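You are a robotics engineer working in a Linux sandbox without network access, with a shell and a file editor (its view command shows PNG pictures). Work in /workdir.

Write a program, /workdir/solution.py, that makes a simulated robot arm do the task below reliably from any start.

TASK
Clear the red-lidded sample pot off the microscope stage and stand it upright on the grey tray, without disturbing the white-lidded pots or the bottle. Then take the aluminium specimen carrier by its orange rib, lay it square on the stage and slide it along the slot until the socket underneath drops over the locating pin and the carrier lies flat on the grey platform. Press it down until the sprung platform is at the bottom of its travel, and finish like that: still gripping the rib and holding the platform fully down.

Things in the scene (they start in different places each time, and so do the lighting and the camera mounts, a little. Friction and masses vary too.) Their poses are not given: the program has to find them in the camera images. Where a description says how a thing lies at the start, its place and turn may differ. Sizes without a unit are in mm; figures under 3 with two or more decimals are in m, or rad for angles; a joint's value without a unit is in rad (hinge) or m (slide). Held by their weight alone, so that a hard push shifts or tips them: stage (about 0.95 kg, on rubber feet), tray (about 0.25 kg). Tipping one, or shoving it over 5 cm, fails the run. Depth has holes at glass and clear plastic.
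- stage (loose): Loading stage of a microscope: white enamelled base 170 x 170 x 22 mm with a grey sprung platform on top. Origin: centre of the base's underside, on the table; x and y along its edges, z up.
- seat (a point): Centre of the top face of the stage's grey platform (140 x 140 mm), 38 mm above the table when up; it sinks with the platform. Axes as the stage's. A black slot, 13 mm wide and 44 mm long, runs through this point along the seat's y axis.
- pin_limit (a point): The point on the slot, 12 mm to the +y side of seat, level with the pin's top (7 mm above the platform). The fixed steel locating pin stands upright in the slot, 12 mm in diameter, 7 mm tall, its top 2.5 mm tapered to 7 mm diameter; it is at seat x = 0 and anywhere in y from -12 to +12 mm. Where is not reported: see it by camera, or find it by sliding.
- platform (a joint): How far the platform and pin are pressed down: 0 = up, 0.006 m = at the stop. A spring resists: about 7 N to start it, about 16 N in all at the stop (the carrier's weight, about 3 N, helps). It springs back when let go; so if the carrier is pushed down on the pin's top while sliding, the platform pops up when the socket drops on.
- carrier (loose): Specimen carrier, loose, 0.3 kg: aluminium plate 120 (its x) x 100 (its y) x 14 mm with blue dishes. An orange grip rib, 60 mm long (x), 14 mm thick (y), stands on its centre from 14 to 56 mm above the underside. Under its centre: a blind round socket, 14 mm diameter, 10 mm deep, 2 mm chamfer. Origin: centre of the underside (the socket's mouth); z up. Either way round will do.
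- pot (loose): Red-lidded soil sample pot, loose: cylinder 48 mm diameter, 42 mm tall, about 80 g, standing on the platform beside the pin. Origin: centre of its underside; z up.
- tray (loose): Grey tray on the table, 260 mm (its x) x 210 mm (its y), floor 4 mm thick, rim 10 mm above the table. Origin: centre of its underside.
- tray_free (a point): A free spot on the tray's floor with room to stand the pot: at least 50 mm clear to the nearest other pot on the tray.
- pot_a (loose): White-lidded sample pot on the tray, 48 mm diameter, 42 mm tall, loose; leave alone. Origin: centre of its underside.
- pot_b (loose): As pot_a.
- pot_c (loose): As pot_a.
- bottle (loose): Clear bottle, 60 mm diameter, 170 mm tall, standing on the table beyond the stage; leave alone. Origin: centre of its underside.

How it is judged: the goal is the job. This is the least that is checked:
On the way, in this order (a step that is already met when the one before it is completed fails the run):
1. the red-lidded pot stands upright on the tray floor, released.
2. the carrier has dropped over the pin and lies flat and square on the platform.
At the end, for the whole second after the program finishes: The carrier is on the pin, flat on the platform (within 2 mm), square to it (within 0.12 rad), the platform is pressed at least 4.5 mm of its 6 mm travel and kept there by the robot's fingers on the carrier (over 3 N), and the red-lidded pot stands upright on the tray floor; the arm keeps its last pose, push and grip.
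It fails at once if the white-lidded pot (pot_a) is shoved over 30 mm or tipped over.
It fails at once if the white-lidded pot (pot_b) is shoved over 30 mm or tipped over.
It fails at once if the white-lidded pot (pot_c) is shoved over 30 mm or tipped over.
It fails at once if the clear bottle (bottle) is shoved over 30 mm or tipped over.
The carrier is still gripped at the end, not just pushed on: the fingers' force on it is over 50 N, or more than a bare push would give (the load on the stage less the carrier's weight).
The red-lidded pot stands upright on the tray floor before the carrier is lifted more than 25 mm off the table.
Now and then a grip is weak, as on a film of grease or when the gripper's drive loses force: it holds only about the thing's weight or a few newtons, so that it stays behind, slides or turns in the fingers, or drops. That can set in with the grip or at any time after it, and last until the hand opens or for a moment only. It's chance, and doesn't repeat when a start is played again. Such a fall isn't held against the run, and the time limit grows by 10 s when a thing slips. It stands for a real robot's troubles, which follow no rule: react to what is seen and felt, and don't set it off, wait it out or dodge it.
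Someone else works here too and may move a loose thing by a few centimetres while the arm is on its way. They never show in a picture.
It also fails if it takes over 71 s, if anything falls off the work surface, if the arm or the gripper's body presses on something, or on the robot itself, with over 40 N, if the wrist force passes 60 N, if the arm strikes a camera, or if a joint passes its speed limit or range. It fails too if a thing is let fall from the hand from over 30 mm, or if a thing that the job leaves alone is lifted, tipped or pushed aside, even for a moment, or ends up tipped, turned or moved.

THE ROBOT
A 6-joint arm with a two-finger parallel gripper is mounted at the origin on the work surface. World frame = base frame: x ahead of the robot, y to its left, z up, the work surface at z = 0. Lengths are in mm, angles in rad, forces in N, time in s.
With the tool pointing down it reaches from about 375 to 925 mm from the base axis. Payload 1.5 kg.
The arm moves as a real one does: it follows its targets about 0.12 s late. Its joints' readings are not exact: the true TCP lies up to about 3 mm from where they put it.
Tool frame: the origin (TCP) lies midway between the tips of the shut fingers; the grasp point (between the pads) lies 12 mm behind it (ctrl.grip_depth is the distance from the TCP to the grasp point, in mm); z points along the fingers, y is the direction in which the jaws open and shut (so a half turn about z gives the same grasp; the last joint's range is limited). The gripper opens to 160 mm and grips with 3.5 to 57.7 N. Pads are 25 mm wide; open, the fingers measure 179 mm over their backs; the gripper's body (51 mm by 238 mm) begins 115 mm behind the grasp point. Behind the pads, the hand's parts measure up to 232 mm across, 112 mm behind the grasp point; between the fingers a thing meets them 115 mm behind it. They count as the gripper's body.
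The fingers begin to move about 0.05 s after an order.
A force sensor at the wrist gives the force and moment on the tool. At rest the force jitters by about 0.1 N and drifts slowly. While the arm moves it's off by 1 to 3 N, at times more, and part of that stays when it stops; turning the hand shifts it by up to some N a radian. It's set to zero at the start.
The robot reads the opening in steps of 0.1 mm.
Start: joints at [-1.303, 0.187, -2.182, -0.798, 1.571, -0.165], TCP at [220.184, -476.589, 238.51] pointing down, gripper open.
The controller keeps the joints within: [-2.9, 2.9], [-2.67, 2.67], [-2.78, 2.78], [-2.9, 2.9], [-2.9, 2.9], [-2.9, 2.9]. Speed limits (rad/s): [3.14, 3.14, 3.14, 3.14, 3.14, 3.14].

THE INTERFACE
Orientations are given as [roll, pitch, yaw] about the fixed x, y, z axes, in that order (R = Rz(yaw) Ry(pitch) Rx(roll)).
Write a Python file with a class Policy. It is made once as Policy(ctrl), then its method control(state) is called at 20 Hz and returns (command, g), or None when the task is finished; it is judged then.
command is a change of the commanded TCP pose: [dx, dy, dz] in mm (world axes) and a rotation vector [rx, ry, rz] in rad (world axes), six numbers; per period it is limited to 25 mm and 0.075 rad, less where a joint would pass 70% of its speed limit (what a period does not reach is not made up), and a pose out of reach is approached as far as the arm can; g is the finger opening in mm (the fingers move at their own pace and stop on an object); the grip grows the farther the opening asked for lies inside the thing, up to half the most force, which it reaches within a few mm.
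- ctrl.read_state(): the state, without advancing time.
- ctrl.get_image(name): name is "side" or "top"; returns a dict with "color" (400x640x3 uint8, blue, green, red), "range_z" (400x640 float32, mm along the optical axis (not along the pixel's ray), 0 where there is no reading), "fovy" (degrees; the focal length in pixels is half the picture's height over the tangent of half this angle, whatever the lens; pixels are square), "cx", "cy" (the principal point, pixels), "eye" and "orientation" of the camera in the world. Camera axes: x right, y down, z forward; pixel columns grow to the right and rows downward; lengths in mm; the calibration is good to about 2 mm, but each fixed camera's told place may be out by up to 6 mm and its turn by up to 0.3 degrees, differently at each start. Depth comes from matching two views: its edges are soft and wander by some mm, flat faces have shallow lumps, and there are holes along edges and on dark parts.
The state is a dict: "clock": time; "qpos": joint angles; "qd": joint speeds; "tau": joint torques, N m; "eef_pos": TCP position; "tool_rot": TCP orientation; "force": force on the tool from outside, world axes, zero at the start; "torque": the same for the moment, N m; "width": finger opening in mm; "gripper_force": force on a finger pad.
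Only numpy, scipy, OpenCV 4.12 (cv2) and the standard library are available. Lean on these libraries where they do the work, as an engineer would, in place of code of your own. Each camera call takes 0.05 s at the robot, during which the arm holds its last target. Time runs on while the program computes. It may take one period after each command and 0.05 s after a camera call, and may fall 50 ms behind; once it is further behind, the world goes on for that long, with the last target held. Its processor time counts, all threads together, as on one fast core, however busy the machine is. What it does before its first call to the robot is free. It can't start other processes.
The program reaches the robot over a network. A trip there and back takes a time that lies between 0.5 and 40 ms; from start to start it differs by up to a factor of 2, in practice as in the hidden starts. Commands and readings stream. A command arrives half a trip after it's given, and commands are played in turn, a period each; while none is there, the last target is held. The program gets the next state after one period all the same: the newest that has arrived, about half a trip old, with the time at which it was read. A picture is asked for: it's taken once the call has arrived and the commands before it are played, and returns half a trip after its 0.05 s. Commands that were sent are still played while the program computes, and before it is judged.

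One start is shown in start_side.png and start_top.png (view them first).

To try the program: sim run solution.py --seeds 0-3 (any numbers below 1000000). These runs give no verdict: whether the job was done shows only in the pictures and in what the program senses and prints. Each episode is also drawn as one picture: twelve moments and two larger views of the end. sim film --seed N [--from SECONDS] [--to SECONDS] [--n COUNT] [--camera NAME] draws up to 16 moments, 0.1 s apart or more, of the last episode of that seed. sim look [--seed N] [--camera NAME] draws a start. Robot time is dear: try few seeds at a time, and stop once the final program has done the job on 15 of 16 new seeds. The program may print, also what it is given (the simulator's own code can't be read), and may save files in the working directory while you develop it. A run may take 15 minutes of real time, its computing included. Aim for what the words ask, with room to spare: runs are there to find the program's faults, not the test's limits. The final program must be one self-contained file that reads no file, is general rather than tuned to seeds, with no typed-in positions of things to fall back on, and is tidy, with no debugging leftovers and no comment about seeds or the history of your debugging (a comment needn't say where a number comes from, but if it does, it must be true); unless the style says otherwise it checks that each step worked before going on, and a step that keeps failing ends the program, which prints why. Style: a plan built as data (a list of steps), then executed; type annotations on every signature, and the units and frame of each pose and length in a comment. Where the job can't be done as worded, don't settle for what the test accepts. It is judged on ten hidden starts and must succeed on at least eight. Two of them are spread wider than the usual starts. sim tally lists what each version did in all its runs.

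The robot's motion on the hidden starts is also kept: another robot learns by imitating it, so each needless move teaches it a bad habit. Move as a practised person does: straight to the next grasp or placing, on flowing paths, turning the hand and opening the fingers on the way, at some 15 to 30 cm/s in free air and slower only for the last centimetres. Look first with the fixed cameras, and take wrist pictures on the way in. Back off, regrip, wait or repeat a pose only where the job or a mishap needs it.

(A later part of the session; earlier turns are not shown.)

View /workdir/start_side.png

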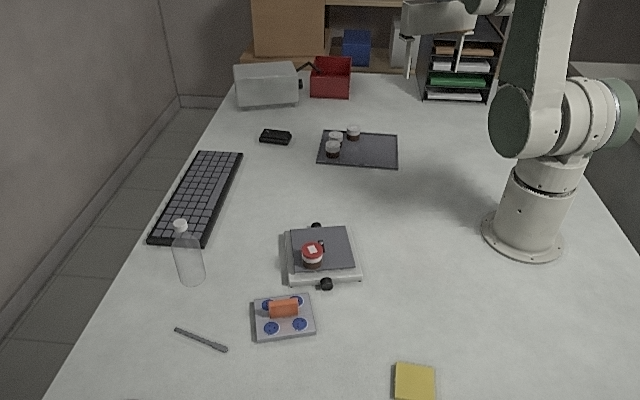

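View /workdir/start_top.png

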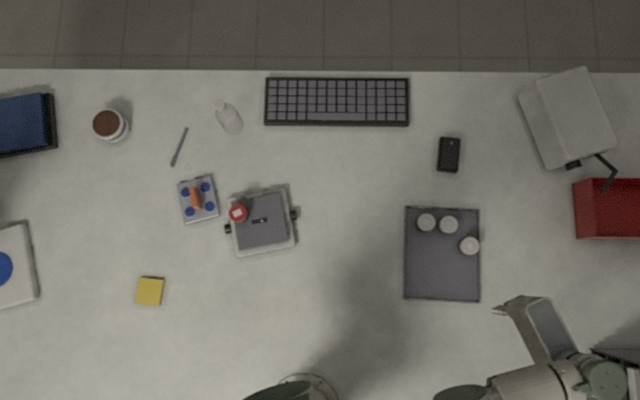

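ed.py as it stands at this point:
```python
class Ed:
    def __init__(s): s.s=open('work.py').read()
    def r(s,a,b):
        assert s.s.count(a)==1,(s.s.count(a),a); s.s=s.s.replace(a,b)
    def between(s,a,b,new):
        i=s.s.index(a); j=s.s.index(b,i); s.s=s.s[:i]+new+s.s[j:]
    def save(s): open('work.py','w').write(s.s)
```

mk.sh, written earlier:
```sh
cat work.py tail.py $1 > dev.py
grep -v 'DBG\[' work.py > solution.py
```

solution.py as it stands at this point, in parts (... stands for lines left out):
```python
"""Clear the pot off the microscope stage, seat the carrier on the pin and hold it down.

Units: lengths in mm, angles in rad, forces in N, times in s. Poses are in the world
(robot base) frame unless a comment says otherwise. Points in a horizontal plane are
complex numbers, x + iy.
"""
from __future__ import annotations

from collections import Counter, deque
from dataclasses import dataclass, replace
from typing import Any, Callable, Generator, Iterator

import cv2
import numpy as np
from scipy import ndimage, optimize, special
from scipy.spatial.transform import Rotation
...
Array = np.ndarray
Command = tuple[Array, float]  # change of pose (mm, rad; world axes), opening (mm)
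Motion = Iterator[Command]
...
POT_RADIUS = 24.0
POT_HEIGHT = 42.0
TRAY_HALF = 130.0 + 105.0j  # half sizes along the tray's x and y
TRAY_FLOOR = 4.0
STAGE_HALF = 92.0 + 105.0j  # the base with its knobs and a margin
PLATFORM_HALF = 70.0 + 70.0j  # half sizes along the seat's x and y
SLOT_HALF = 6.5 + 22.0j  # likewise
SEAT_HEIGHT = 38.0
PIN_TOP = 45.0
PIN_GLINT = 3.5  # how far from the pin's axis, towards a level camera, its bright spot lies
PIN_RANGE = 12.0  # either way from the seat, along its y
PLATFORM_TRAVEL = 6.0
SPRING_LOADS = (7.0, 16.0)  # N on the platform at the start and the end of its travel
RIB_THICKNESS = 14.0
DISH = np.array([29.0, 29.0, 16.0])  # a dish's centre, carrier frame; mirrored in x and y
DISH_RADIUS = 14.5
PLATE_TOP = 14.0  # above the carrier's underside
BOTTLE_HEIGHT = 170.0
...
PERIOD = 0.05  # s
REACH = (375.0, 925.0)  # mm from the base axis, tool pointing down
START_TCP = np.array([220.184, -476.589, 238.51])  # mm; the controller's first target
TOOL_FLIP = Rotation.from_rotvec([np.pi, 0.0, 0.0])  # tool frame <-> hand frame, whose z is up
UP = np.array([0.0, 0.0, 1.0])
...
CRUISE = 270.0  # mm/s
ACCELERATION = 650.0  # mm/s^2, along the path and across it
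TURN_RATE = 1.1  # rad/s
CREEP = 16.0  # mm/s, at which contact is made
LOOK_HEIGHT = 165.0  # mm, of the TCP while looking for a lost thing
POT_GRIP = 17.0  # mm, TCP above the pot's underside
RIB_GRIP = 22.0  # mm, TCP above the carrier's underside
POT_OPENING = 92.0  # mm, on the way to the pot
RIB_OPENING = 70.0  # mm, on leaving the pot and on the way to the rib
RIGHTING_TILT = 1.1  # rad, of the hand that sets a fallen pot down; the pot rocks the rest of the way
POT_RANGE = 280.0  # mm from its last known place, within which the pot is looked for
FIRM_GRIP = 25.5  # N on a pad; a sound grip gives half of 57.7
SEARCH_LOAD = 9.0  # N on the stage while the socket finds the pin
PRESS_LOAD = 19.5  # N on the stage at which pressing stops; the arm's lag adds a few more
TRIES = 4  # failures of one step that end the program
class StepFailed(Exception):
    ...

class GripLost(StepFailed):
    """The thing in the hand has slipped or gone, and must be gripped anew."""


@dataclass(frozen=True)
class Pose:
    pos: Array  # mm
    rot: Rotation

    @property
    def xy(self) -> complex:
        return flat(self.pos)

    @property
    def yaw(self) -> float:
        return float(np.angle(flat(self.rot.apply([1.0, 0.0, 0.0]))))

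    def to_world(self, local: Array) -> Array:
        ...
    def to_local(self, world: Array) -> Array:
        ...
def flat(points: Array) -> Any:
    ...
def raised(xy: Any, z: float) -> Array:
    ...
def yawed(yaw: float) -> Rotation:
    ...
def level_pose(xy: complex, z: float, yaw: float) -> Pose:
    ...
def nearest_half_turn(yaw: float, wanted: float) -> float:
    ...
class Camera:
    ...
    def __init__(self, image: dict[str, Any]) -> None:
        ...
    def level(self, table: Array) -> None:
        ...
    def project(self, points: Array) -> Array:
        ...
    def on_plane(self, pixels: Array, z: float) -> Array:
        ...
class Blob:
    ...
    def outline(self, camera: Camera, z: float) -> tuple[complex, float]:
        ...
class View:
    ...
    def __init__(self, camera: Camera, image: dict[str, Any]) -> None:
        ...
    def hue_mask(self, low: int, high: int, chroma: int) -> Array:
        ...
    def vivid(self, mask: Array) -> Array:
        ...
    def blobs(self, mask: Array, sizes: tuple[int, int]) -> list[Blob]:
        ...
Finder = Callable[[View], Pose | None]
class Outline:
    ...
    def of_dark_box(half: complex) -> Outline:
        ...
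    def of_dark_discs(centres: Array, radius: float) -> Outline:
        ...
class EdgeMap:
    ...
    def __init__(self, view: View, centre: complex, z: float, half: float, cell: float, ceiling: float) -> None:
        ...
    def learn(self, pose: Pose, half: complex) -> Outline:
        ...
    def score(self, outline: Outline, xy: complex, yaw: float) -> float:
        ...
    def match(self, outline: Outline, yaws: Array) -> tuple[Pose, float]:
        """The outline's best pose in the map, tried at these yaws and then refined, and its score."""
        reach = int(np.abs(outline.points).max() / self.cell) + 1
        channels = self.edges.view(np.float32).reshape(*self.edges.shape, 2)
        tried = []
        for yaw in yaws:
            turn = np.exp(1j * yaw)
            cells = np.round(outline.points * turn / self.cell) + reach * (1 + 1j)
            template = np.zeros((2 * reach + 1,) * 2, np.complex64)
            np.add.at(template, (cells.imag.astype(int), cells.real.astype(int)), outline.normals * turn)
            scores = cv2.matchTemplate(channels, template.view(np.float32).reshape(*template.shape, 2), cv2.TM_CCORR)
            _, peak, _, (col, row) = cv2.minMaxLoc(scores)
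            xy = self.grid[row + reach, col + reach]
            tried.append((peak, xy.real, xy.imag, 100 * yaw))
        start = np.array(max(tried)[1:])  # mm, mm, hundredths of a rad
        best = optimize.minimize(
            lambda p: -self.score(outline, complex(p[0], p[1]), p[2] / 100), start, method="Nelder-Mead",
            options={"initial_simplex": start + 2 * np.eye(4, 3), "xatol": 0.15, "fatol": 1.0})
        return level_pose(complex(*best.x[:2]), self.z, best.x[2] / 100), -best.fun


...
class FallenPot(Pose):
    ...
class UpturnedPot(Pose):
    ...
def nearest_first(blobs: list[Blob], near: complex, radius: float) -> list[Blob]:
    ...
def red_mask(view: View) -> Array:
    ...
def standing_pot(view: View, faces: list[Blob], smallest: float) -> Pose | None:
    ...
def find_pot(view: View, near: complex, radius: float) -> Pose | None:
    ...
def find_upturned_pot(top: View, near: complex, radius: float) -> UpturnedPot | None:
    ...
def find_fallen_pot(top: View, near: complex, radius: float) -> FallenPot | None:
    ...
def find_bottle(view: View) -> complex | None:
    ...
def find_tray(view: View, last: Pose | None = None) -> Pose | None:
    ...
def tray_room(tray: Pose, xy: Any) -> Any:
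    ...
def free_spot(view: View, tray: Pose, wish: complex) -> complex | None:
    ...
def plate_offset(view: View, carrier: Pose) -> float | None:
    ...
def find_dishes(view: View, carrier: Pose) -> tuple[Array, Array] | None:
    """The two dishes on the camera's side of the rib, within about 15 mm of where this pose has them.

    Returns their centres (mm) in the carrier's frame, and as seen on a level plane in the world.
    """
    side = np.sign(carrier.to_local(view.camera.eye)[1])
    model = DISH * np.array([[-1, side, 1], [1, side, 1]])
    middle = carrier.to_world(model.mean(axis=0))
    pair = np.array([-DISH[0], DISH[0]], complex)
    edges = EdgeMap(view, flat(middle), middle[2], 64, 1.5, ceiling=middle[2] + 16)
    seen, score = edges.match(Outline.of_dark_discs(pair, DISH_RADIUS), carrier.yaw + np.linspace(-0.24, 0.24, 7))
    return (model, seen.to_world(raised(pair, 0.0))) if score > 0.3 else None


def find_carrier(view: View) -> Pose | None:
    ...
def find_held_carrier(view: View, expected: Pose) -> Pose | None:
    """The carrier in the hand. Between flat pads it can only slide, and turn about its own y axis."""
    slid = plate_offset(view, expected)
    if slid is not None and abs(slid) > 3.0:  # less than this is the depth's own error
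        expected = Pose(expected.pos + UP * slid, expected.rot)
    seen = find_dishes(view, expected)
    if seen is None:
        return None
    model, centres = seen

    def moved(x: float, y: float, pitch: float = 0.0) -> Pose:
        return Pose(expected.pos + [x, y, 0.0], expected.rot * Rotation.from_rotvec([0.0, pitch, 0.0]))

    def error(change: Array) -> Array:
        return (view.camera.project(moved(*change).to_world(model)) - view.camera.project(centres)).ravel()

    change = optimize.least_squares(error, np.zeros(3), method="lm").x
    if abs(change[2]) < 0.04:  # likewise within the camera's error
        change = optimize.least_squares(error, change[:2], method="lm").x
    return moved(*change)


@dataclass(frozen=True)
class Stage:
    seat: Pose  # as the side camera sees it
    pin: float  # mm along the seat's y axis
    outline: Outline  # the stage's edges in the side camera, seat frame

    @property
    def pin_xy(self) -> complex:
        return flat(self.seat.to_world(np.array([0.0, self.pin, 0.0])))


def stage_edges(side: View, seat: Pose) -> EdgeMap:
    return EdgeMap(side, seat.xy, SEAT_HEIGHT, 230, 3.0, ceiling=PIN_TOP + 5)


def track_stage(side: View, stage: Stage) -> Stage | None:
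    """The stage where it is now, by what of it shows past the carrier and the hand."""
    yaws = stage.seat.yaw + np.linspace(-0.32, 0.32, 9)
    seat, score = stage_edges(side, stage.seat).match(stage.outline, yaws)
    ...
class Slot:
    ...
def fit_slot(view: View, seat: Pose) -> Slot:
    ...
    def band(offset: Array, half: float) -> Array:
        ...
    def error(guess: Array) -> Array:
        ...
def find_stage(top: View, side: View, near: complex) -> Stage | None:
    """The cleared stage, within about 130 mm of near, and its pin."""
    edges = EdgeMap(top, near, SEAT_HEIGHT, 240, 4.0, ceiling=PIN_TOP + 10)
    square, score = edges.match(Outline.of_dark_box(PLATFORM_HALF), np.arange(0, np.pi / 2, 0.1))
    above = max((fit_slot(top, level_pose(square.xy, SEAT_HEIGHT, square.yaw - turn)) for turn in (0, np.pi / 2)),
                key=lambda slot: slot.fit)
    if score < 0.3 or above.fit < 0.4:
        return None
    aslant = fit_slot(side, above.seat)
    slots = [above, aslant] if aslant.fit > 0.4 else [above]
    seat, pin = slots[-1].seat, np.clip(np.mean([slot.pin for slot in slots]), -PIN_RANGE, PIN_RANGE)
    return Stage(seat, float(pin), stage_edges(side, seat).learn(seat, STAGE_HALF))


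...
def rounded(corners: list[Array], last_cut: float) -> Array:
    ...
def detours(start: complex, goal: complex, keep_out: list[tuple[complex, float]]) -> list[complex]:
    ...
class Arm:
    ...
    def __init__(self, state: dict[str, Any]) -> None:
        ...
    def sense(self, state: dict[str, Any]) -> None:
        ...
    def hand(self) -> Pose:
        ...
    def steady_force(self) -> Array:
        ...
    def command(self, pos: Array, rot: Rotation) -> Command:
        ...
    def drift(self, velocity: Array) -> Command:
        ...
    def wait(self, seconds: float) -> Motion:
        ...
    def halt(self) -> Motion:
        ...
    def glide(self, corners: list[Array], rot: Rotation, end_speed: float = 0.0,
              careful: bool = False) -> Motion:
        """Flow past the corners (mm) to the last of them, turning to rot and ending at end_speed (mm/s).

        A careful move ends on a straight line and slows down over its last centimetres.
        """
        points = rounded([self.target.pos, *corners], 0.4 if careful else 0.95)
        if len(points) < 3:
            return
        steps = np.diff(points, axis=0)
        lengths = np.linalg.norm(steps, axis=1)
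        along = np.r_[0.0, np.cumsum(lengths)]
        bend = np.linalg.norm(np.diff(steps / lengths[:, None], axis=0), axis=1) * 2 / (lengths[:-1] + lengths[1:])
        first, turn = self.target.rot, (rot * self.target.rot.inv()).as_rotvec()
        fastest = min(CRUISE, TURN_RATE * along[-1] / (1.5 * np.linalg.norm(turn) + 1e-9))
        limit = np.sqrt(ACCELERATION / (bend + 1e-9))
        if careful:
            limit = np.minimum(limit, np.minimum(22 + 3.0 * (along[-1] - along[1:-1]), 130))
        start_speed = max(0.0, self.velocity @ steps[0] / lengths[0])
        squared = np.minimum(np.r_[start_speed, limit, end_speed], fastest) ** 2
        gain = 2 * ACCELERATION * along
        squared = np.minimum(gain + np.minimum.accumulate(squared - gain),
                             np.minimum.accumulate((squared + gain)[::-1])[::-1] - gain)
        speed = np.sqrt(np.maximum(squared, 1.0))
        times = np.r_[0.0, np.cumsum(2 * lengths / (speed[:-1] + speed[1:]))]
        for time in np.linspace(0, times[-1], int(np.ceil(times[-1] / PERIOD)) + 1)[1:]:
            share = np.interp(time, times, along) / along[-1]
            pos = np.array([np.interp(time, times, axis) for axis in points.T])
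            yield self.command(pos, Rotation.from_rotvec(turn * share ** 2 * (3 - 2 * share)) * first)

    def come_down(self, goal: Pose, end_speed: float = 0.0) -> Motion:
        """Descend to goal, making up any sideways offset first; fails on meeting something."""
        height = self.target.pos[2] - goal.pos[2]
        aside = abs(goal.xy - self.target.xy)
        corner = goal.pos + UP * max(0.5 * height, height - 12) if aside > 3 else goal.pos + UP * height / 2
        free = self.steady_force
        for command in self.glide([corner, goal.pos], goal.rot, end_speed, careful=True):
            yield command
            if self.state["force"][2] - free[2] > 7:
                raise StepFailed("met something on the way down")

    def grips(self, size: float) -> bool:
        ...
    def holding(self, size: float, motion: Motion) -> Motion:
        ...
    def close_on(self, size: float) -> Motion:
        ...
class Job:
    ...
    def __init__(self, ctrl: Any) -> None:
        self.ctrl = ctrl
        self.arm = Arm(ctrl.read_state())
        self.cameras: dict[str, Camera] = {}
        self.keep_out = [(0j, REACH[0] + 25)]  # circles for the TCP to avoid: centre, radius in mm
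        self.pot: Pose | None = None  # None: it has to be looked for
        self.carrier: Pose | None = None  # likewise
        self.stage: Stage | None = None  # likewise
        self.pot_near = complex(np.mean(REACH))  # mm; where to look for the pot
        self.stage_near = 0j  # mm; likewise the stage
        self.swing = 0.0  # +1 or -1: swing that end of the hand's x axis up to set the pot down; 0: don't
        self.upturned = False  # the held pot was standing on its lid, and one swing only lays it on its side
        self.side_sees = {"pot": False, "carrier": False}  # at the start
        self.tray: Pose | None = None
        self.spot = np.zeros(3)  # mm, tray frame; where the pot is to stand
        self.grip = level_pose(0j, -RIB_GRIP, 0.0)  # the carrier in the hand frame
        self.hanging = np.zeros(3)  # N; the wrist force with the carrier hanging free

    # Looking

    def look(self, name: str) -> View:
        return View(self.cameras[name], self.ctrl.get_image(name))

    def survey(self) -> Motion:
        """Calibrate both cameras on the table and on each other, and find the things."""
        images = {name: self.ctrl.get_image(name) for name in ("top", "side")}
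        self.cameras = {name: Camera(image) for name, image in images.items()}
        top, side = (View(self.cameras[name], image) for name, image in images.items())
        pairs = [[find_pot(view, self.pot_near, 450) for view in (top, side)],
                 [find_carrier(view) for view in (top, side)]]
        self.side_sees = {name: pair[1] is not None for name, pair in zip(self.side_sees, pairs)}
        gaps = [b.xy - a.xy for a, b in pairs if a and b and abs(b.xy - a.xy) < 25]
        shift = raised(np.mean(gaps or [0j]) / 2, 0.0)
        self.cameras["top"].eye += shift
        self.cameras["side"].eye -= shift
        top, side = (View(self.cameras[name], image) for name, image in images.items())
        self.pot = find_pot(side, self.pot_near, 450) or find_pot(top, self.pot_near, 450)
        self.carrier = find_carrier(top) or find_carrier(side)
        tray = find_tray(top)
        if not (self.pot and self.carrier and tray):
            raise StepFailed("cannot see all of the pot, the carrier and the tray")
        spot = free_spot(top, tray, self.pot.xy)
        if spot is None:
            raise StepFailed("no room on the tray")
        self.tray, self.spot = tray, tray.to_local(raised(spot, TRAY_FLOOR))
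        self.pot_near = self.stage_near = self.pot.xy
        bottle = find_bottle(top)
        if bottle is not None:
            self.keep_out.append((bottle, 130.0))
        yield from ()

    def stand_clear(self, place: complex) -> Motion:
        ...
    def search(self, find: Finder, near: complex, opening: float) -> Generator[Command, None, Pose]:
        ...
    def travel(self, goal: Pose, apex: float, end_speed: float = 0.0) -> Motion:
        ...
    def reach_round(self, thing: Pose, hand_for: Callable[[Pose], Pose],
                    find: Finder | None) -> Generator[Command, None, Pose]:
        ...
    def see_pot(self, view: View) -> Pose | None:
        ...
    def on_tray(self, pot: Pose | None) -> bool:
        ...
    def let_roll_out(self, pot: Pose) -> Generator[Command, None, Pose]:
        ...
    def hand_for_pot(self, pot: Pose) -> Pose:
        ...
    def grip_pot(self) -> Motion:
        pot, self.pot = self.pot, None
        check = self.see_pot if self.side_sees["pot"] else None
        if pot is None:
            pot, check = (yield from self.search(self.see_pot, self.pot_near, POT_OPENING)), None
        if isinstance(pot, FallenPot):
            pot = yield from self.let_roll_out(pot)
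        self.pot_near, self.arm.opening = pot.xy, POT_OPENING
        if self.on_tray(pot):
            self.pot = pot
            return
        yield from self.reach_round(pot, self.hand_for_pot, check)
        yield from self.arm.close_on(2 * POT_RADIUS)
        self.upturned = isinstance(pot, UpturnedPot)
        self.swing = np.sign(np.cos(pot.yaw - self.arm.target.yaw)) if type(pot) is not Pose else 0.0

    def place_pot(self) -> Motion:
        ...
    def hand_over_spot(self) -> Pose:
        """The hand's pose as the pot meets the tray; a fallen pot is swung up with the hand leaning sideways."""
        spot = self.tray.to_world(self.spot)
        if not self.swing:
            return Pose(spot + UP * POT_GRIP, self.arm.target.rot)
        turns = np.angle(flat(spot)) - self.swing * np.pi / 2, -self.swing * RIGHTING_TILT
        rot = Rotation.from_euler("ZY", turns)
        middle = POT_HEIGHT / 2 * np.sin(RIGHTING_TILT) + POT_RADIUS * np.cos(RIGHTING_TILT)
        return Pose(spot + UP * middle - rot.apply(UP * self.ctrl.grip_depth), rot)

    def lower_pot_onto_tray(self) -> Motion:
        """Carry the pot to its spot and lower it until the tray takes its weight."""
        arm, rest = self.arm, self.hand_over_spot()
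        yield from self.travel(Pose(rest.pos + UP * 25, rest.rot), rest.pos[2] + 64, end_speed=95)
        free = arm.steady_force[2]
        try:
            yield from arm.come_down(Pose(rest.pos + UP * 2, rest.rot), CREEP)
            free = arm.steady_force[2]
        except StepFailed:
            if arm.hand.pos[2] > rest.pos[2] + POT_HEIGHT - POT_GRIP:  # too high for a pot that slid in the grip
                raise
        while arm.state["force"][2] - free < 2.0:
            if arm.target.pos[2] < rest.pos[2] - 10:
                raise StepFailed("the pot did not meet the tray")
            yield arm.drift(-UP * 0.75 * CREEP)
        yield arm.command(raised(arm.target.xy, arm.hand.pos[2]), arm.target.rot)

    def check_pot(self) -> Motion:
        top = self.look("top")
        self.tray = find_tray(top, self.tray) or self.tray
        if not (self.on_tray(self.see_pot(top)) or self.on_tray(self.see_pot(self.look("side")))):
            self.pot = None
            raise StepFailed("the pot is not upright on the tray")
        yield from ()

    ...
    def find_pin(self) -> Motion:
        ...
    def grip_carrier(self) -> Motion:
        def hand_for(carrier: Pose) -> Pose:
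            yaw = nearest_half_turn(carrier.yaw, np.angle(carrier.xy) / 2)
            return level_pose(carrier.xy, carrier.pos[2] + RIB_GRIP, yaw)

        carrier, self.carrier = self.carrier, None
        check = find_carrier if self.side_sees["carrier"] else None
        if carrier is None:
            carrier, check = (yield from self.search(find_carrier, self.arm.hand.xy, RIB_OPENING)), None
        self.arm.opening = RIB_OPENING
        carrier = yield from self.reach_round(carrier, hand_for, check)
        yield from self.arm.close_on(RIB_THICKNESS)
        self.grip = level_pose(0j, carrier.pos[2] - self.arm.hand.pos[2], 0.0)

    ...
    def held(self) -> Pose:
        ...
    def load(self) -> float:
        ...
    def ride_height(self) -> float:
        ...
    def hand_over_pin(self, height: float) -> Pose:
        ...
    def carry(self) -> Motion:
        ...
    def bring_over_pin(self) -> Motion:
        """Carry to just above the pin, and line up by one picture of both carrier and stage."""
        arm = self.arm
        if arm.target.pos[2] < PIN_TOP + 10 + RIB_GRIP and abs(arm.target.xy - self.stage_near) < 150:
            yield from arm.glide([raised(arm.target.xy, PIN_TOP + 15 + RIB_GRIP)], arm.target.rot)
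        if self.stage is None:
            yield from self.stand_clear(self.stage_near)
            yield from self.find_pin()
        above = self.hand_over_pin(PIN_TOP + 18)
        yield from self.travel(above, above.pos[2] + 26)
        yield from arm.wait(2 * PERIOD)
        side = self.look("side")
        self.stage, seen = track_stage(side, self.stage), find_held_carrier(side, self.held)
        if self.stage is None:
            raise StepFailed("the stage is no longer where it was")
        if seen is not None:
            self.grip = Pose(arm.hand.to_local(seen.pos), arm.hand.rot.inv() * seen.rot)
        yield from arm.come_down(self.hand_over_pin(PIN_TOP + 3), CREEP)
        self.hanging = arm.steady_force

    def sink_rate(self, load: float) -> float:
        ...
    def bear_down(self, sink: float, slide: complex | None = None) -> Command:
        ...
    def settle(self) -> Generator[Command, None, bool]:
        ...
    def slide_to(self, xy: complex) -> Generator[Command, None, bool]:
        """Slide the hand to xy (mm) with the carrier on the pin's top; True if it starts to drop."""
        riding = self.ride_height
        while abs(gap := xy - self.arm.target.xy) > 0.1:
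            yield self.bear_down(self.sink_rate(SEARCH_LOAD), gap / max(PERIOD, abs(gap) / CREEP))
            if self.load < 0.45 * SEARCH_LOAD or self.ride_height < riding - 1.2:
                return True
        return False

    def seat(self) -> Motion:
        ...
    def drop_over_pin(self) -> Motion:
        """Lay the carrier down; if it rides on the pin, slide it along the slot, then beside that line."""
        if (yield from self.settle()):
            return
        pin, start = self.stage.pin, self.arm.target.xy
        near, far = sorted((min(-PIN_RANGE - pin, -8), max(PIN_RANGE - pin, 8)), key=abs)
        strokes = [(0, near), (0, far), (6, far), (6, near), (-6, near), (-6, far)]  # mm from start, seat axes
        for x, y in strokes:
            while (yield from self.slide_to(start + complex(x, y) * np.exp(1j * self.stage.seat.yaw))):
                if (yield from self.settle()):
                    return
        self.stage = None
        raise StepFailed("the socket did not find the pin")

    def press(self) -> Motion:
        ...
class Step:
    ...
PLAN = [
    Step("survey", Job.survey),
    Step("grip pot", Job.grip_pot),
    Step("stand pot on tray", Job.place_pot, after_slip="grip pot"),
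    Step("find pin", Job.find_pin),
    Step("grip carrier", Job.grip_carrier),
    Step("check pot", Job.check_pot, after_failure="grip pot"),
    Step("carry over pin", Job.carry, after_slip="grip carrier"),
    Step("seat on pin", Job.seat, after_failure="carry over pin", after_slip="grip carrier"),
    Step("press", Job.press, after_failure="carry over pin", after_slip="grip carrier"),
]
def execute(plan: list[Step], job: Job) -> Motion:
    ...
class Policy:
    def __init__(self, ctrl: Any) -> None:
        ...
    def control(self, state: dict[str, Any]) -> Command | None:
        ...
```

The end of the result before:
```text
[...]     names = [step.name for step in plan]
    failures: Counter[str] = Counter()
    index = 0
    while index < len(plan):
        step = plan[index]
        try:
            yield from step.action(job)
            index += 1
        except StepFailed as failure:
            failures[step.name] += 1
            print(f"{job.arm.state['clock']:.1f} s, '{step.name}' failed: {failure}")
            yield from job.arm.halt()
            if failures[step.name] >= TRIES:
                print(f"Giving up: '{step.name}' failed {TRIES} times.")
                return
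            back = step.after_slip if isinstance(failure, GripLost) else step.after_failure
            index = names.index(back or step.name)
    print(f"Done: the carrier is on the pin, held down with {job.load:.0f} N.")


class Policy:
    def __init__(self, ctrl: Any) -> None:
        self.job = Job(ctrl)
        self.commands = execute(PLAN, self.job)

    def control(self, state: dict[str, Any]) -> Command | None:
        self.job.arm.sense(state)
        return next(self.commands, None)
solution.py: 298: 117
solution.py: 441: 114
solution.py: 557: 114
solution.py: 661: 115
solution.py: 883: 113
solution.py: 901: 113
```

```bash
cd /workdir; python3 - <<'E'
from ed import Ed
e=Ed()
e.r("self.hand_over_pin(PIN_TOP + 18)","self.hand_over_pin(PIN_TOP + 26)")
e.r("above.pos[2] + 26)","above.pos[2] + 22)")
e.r("SEAT_HEIGHT, 230, 3.0","SEAT_HEIGHT, 255, 3.0")
e.r("""        while arm.state["force"][2] - free < 2.0:
            if arm.target.pos[2] < rest.pos[2] - 10:
                raise StepFailed("the pot did not meet the tray")
""","""        # A weak grip lets the pot ride up unfelt, so stop a little below the floor in any case.
        while arm.state["force"][2] - free < 2.0 and arm.hand.pos[2] > rest.pos[2] - 5:
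""")
e.r("""            if arm.hand.pos[2] > rest.pos[2] + POT_HEIGHT - POT_GRIP:  # too high for a pot that slid in the grip
                raise""","""            if arm.hand.pos[2] > rest.pos[2] + POT_HEIGHT - POT_GRIP:
                raise  # too high to be the tray under a pot that has slid in the grip""")
e.r("""        while abs(gap := xy - self.arm.target.xy) > 0.1:
            yield self.bear_down(self.sink_rate(SEARCH_LOAD), gap / max(PERIOD, abs(gap) / CREEP))
""","""        while abs(gap := xy - self.arm.target.xy) > 0.1:
            yield self.bear_down(self.sink_rate(SEARCH_LOAD), gap / max(PERIOD, abs(gap) / CREEP))
            if (flat(self.hanging - self.arm.state["force"]) * abs(gap) / gap).real > SEARCH_LOAD:
                # More than friction: the pin is in the socket, and the carrier is lower than thought.
                self.grip = Pose(self.grip.pos - UP * self.ride_height, self.grip.rot)
                return True
""")
e.r("""            while (yield from self.slide_to(start + complex(x, y) * np.exp(1j * self.stage.seat.yaw))):
                if (yield from self.settle()):
                    return
""","""            for _ in range(TRIES):
                if not (yield from self.slide_to(start + complex(x, y) * np.exp(1j * self.stage.seat.yaw))):
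                    break
                if (yield from self.settle()):
                    return
""")
e.between("    def survey(","        tray = find_tray(top)",'''    def sightings(self, top: View, side: View) -> dict[str, tuple[Pose | None, Pose | None]]:
        """The pot and the carrier, each as the top and the side camera see it."""
        return {"pot": (find_pot(top, self.pot_near, 450), find_pot(side, self.pot_near, 450)),
                "carrier": (find_carrier(top), find_carrier(side))}

    def survey(self) -> Motion:
        """Calibrate both cameras on the table and on each other, and find the things."""
        images = {name: self.ctrl.get_image(name) for name in ("top", "side")}
        self.cameras = {name: Camera(image) for name, image in images.items()}
        seen = self.sightings(*(View(self.cameras[name], image) for name, image in images.items()))
        gaps = [b.xy - a.xy for a, b in seen.values() if a and b and abs(b.xy - a.xy) < 25]
        shift = raised(np.mean(gaps or [0j]) / 2, 0.0)
        self.cameras["top"].eye += shift
        self.cameras["side"].eye -= shift
        top, side = (View(self.cameras[name], image) for name, image in images.items())
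        seen = self.sightings(top, side)
        self.pot, self.carrier = (a or b for a, b in seen.values())
        self.side_sees = {name for name, (a, b) in seen.items() if b and abs(b.xy - (a or b).xy) < 6}
''')
e.r('''self.side_sees = {"pot": False, "carrier": False}  # at the start''','''self.side_sees: set[str] = set()  # the things that the side camera made out well at the start''')
e.r('if self.side_sees["pot"] else','if "pot" in self.side_sees else'); e.r('if self.side_sees["carrier"] else','if "carrier" in self.side_sees else')
e.s=e.s.replace("        yield from ()\n","        yield from ()  # no motion in this step\n")
e.r("""            scores = cv2.matchTemplate(channels, template.view(np.float32).reshape(*template.shape, 2), cv2.TM_CCORR)
""","""            scores = cv2.matchTemplate(channels, np.dstack([template.real, template.imag]), cv2.TM_CCORR)
""")
e.r("self.edges.view(np.float32).reshape(*self.edges.shape, 2)","np.dstack([self.edges.real, self.edges.imag])")
e.r("""    seen, score = edges.match(Outline.of_dark_discs(pair, DISH_RADIUS), carrier.yaw + np.linspace(-0.24, 0.24, 7))
""","""    yaws = carrier.yaw + np.linspace(-0.24, 0.24, 7)
    seen, score = edges.match(Outline.of_dark_discs(pair, DISH_RADIUS), yaws)
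""")
e.r("""    above = max((fit_slot(top, level_pose(square.xy, SEAT_HEIGHT, square.yaw - turn)) for turn in (0, np.pi / 2)),
                key=lambda slot: slot.fit)
""","""    seats = [level_pose(square.xy, SEAT_HEIGHT, square.yaw - turn) for turn in (0, np.pi / 2)]
    above = max((fit_slot(top, seat) for seat in seats), key=lambda slot: slot.fit)
""")
e.r("""        bend = np.linalg.norm(np.diff(steps / lengths[:, None], axis=0), axis=1) * 2 / (lengths[:-1] + lengths[1:])
""","""        kinks = np.linalg.norm(np.diff(steps / lengths[:, None], axis=0), axis=1)
        bend = 2 * kinks / (lengths[:-1] + lengths[1:])  # 1/mm
""")
e.r("        gain = 2 * ACCELERATION * along\n","        gain = 2 * ACCELERATION * along  # bounds the change of the squared speed, forwards and backwards\n")
e.r("""        corner = goal.pos + UP * max(0.5 * height, height - 12) if aside > 3 else goal.pos + UP * height / 2
""","""        corner = goal.pos + UP * max(height / 2, height - 12 if aside > 3 else 0.0)
""")
e.r("The hand's pose as the pot meets the tray; a fallen pot is swung up with the hand leaning sideways.","The hand's pose as the pot meets the tray; it leans sideways to swing a fallen pot up.")
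e.r("""    pos: Array  # mm
    rot: Rotation

    @property
    def xy""","""    \"\"\"A frame, in the world unless said otherwise where it is used.\"\"\"

    pos: Array  # mm
    rot: Rotation

    @property
    def xy""")
e.r("complex numbers, x + iy.\n","complex numbers, x + iy.\n\nThe job is the list of steps in PLAN, near the end of the file. Each step is a generator\nthat yields one command per control period and raises StepFailed if its check fails.\n")
e.r("    seat: Pose\n    pin: float  # mm along the seat's y axis\n    fit","    seat: Pose  # world\n    pin: float  # mm along the seat's y axis\n    fit")
e.r("seat: Pose  # as the side camera sees it","seat: Pose  # world, as the side camera sees it")
e.save()
E
sh mk.sh; awk 'length>112{print FILENAME": "FNR": "length}' solution.py; grep -c DBG solution.py; OMP_NUM_THREADS=1 python3 t9.py 16 17 | cut -c1-150; sim run solution.py --seeds 100-103
```

```text
0
16 top pot24.7 dish0.93 rough -0.4,-4.2 -0.13 side pot26.3 dish0.95 rough 0.4,2.6 -0.01 | diff pot 4.8,-0.3 car 1.6,2.5 0.011
    hover pot 0.1,0.2 26.4 stage -0.16 [0.9 7.6] [0.7 8.2] 4.3,-1.0
      held z=61.5 rise=-0.9 dish=0.94 (array([2.1, 1.1, 0. ]), '2.7,2.2') 9
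      held z=32.7 rise=1.4 dish=0.94 (array([2.2, 0.6, 0. ]), '-0.4,2.2') 9
      held z=63.1 rise=1.5 dish=0.95 (array([ 1.3, -1.1, -1. ]), '0.7,-3.5') 9
      held z=31.1 rise=1.7 dish=0.95 (array([ 0.8, -0.7,  1. ]), '-0.4,5.6') 9
17 top pot25.0 dish0.88 rough -2.6,-2.8 0.03 side pot25.8 dish0.94 rough -0.7,4.5 0.01 | diff pot 1.3,-6.3 car 0.9,-3.3 -0.008
    hover pot -0.1,0.8 26.1 stage -0.12 [ 0.9 10.9] [ 0.8 10.2] 1.3,-5.3
      held z=32.6 rise=-1.3 dish=0.90 (array([-0.3, -2.9, -0. ]), '1.0,0.2') 11
seed 100: ran (24.06 s, 0.17 s of it while the program computed)
  peaks (forces smoothed over 0.04 s; joint_speed as a share of its limit): {'wrist_N': 18.19, 'joint_speed': 0.26}
  printed:
    5.3 s, 'stand pot on tray' failed: the fingers closed to 34.1 mm
    Done: the carrier is on the pin, held down with 21 N.
seed 101: ran (27.73 s, 0.18 s of it while the program computed)
  peaks (forces smoothed over 0.04 s; joint_speed as a share of its limit): {'wrist_N': 21.21, 'joint_speed': 0.36}
  printed:
    19.3 s, 'press' failed: the fingers are sliding down the rib
    Done: the carrier is on the pin, held down with 22 N.
seed 102: ran (18.01 s, 0.17 s of it while the program computed)
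  peaks (forces smoothed over 0.04 s; joint_speed as a share of its limit): {'wrist_N': 21.13, 'joint_speed': 0.39}; upsets: ['carrier was moved 26 mm at 3.1 s']
  printed:
    Done: the carrier is on the pin, held down with 23 N.
seed 103: ran (19.4 s, 0.17 s of it while the program computed)
  peaks (forces smoothed over 0.04 s; joint_speed as a share of its limit): {'wrist_N': 21.47, 'joint_speed': 0.33}; upsets: ['carrier was moved 18 mm at 10.7 s']
  printed:
    Done: the carrier is on the pin, held down with 24 N.
seed 100 drawn, picture: /workdir/pics/film_35_100.png
seed 101 drawn, picture: /workdir/pics/film_35_101.png
seed 102 drawn, picture: /workdir/pics/film_35_102.png
seed 103 drawn, picture: /workdir/pics/film_35_103.png
4 run
```

View /workdir/pics/film_35_100.png

View /workdir/pics/film_35_101.png

```bash
cd /workdir; sim run solution.py --seeds 104-109
```

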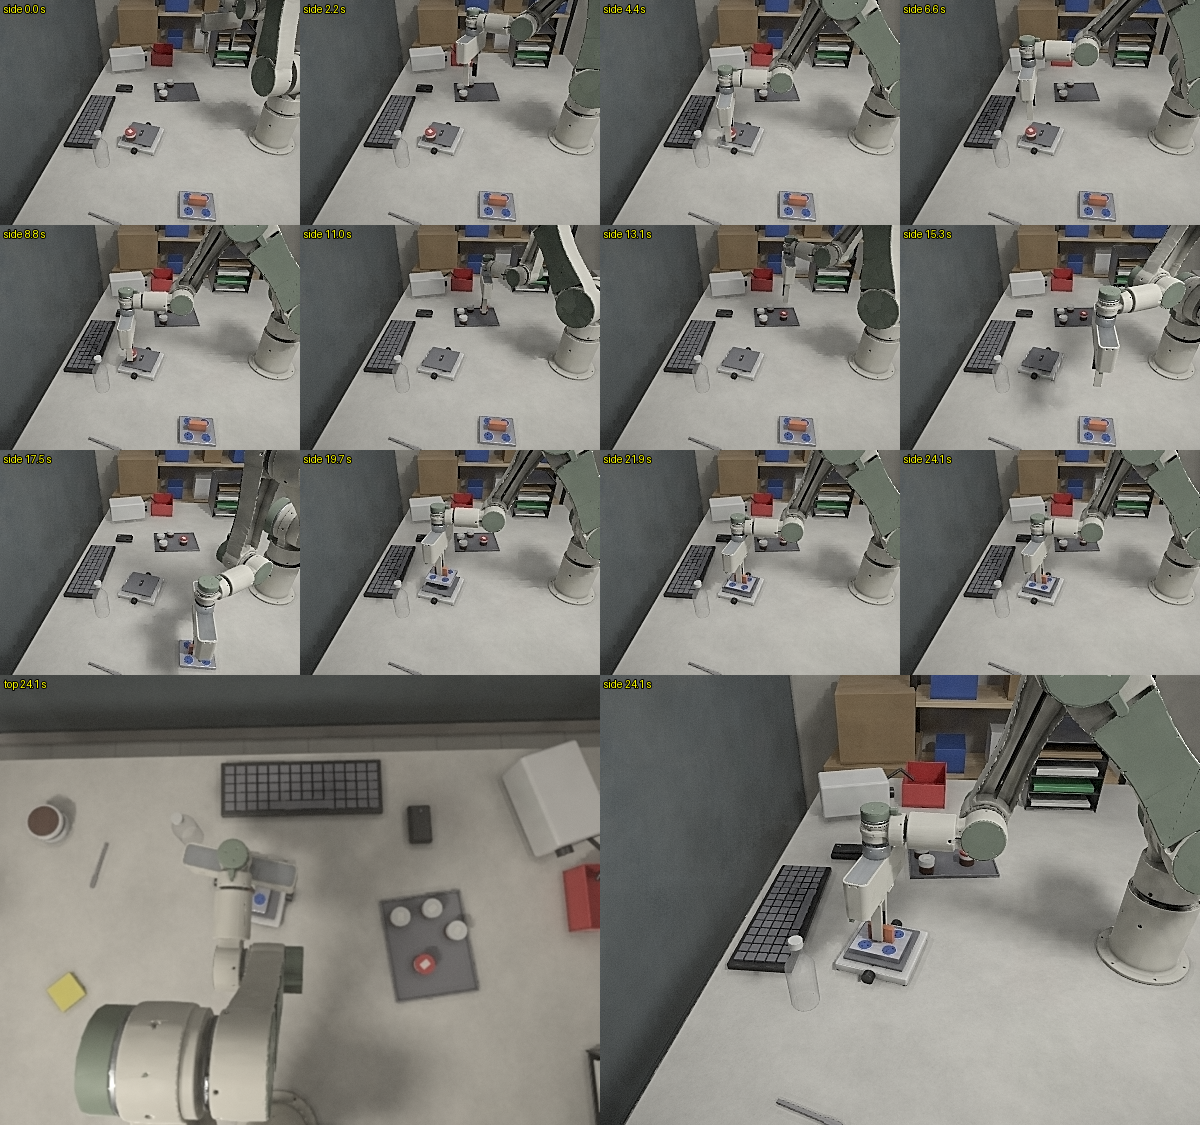

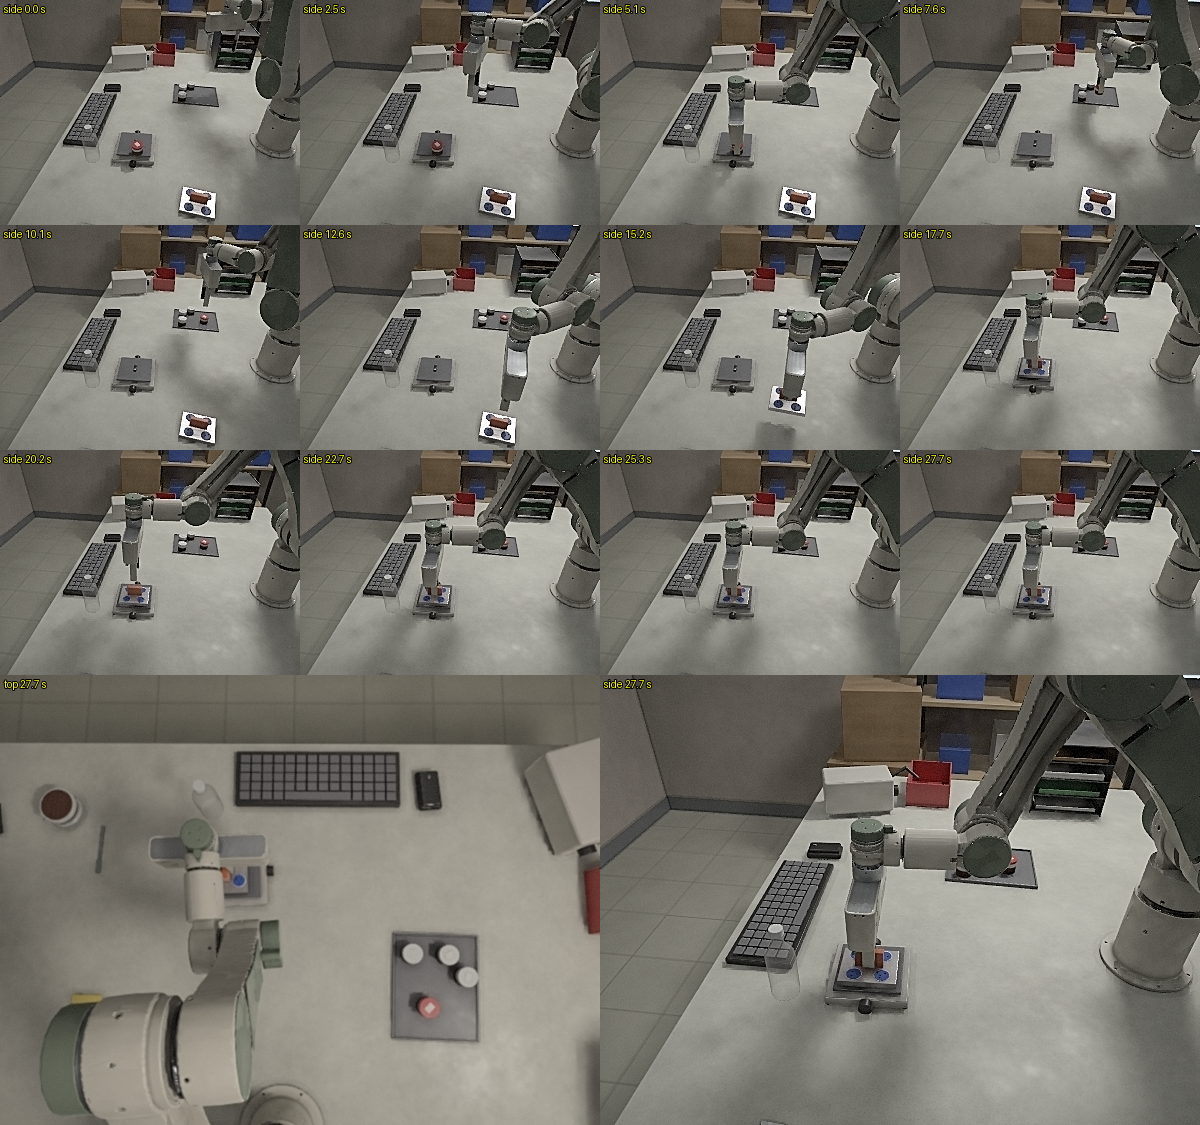

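```text
seed 104: ran (20.05 s, 0.17 s of it while the program computed)
  peaks (forces smoothed over 0.04 s; joint_speed as a share of its limit): {'wrist_N': 18.45, 'joint_speed': 0.22}
  printed:
    Done: the carrier is on the pin, held down with 21 N.
seed 105: ran (20.05 s, 0.17 s of it while the program computed)
  peaks (forces smoothed over 0.04 s; joint_speed as a share of its limit): {'wrist_N': 20.4, 'joint_speed': 0.28}; upsets: ['carrier was moved 29 mm at 11.5 s']
  printed:
    Done: the carrier is on the pin, held down with 23 N.
seed 106: ran (19.97 s, 0.18 s of it while the program computed)
  peaks (forces smoothed over 0.04 s; joint_speed as a share of its limit): {'wrist_N': 19.75, 'joint_speed': 0.21}
  printed:
    Done: the carrier is on the pin, held down with 23 N.
seed 107: ran (17.97 s, 0.19 s of it while the program computed)
  peaks (forces smoothed over 0.04 s; joint_speed as a share of its limit): {'wrist_N': 19.8, 'joint_speed': 0.45}
  printed:
    Done: the carrier is on the pin, held down with 22 N.
seed 108: ran (18.1 s, 0.17 s of it while the program computed)
  peaks (forces smoothed over 0.04 s; joint_speed as a share of its limit): {'wrist_N': 20.05, 'joint_speed': 0.26}; upsets: ['carrier was moved 27 mm at 3.5 s']
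  printed:
    Done: the carrier is on the pin, held down with 22 N.
seed 109: ran (24.09 s, 0.15 s of it while the program computed)
  peaks (forces smoothed over 0.04 s; joint_speed as a share of its limit): {'wrist_N': 20.47, 'joint_speed': 0.29}
  printed:
    14.8 s, 'carry over pin' failed: the fingers closed to 9.0 mm
    Done: the carrier is on the pin, held down with 22 N.
seed 104 drawn, picture: /workdir/pics/film_41_104.png
seed 105 drawn, picture: /workdir/pics/film_41_105.png
seed 106 drawn, picture: /workdir/pics/film_41_106.png
seed 107 drawn, picture: /workdir/pics/film_41_107.png
seed 108 drawn, picture: /workdir/pics/film_41_108.png
seed 109 drawn, picture: /workdir/pics/film_41_109.png
6 run
```

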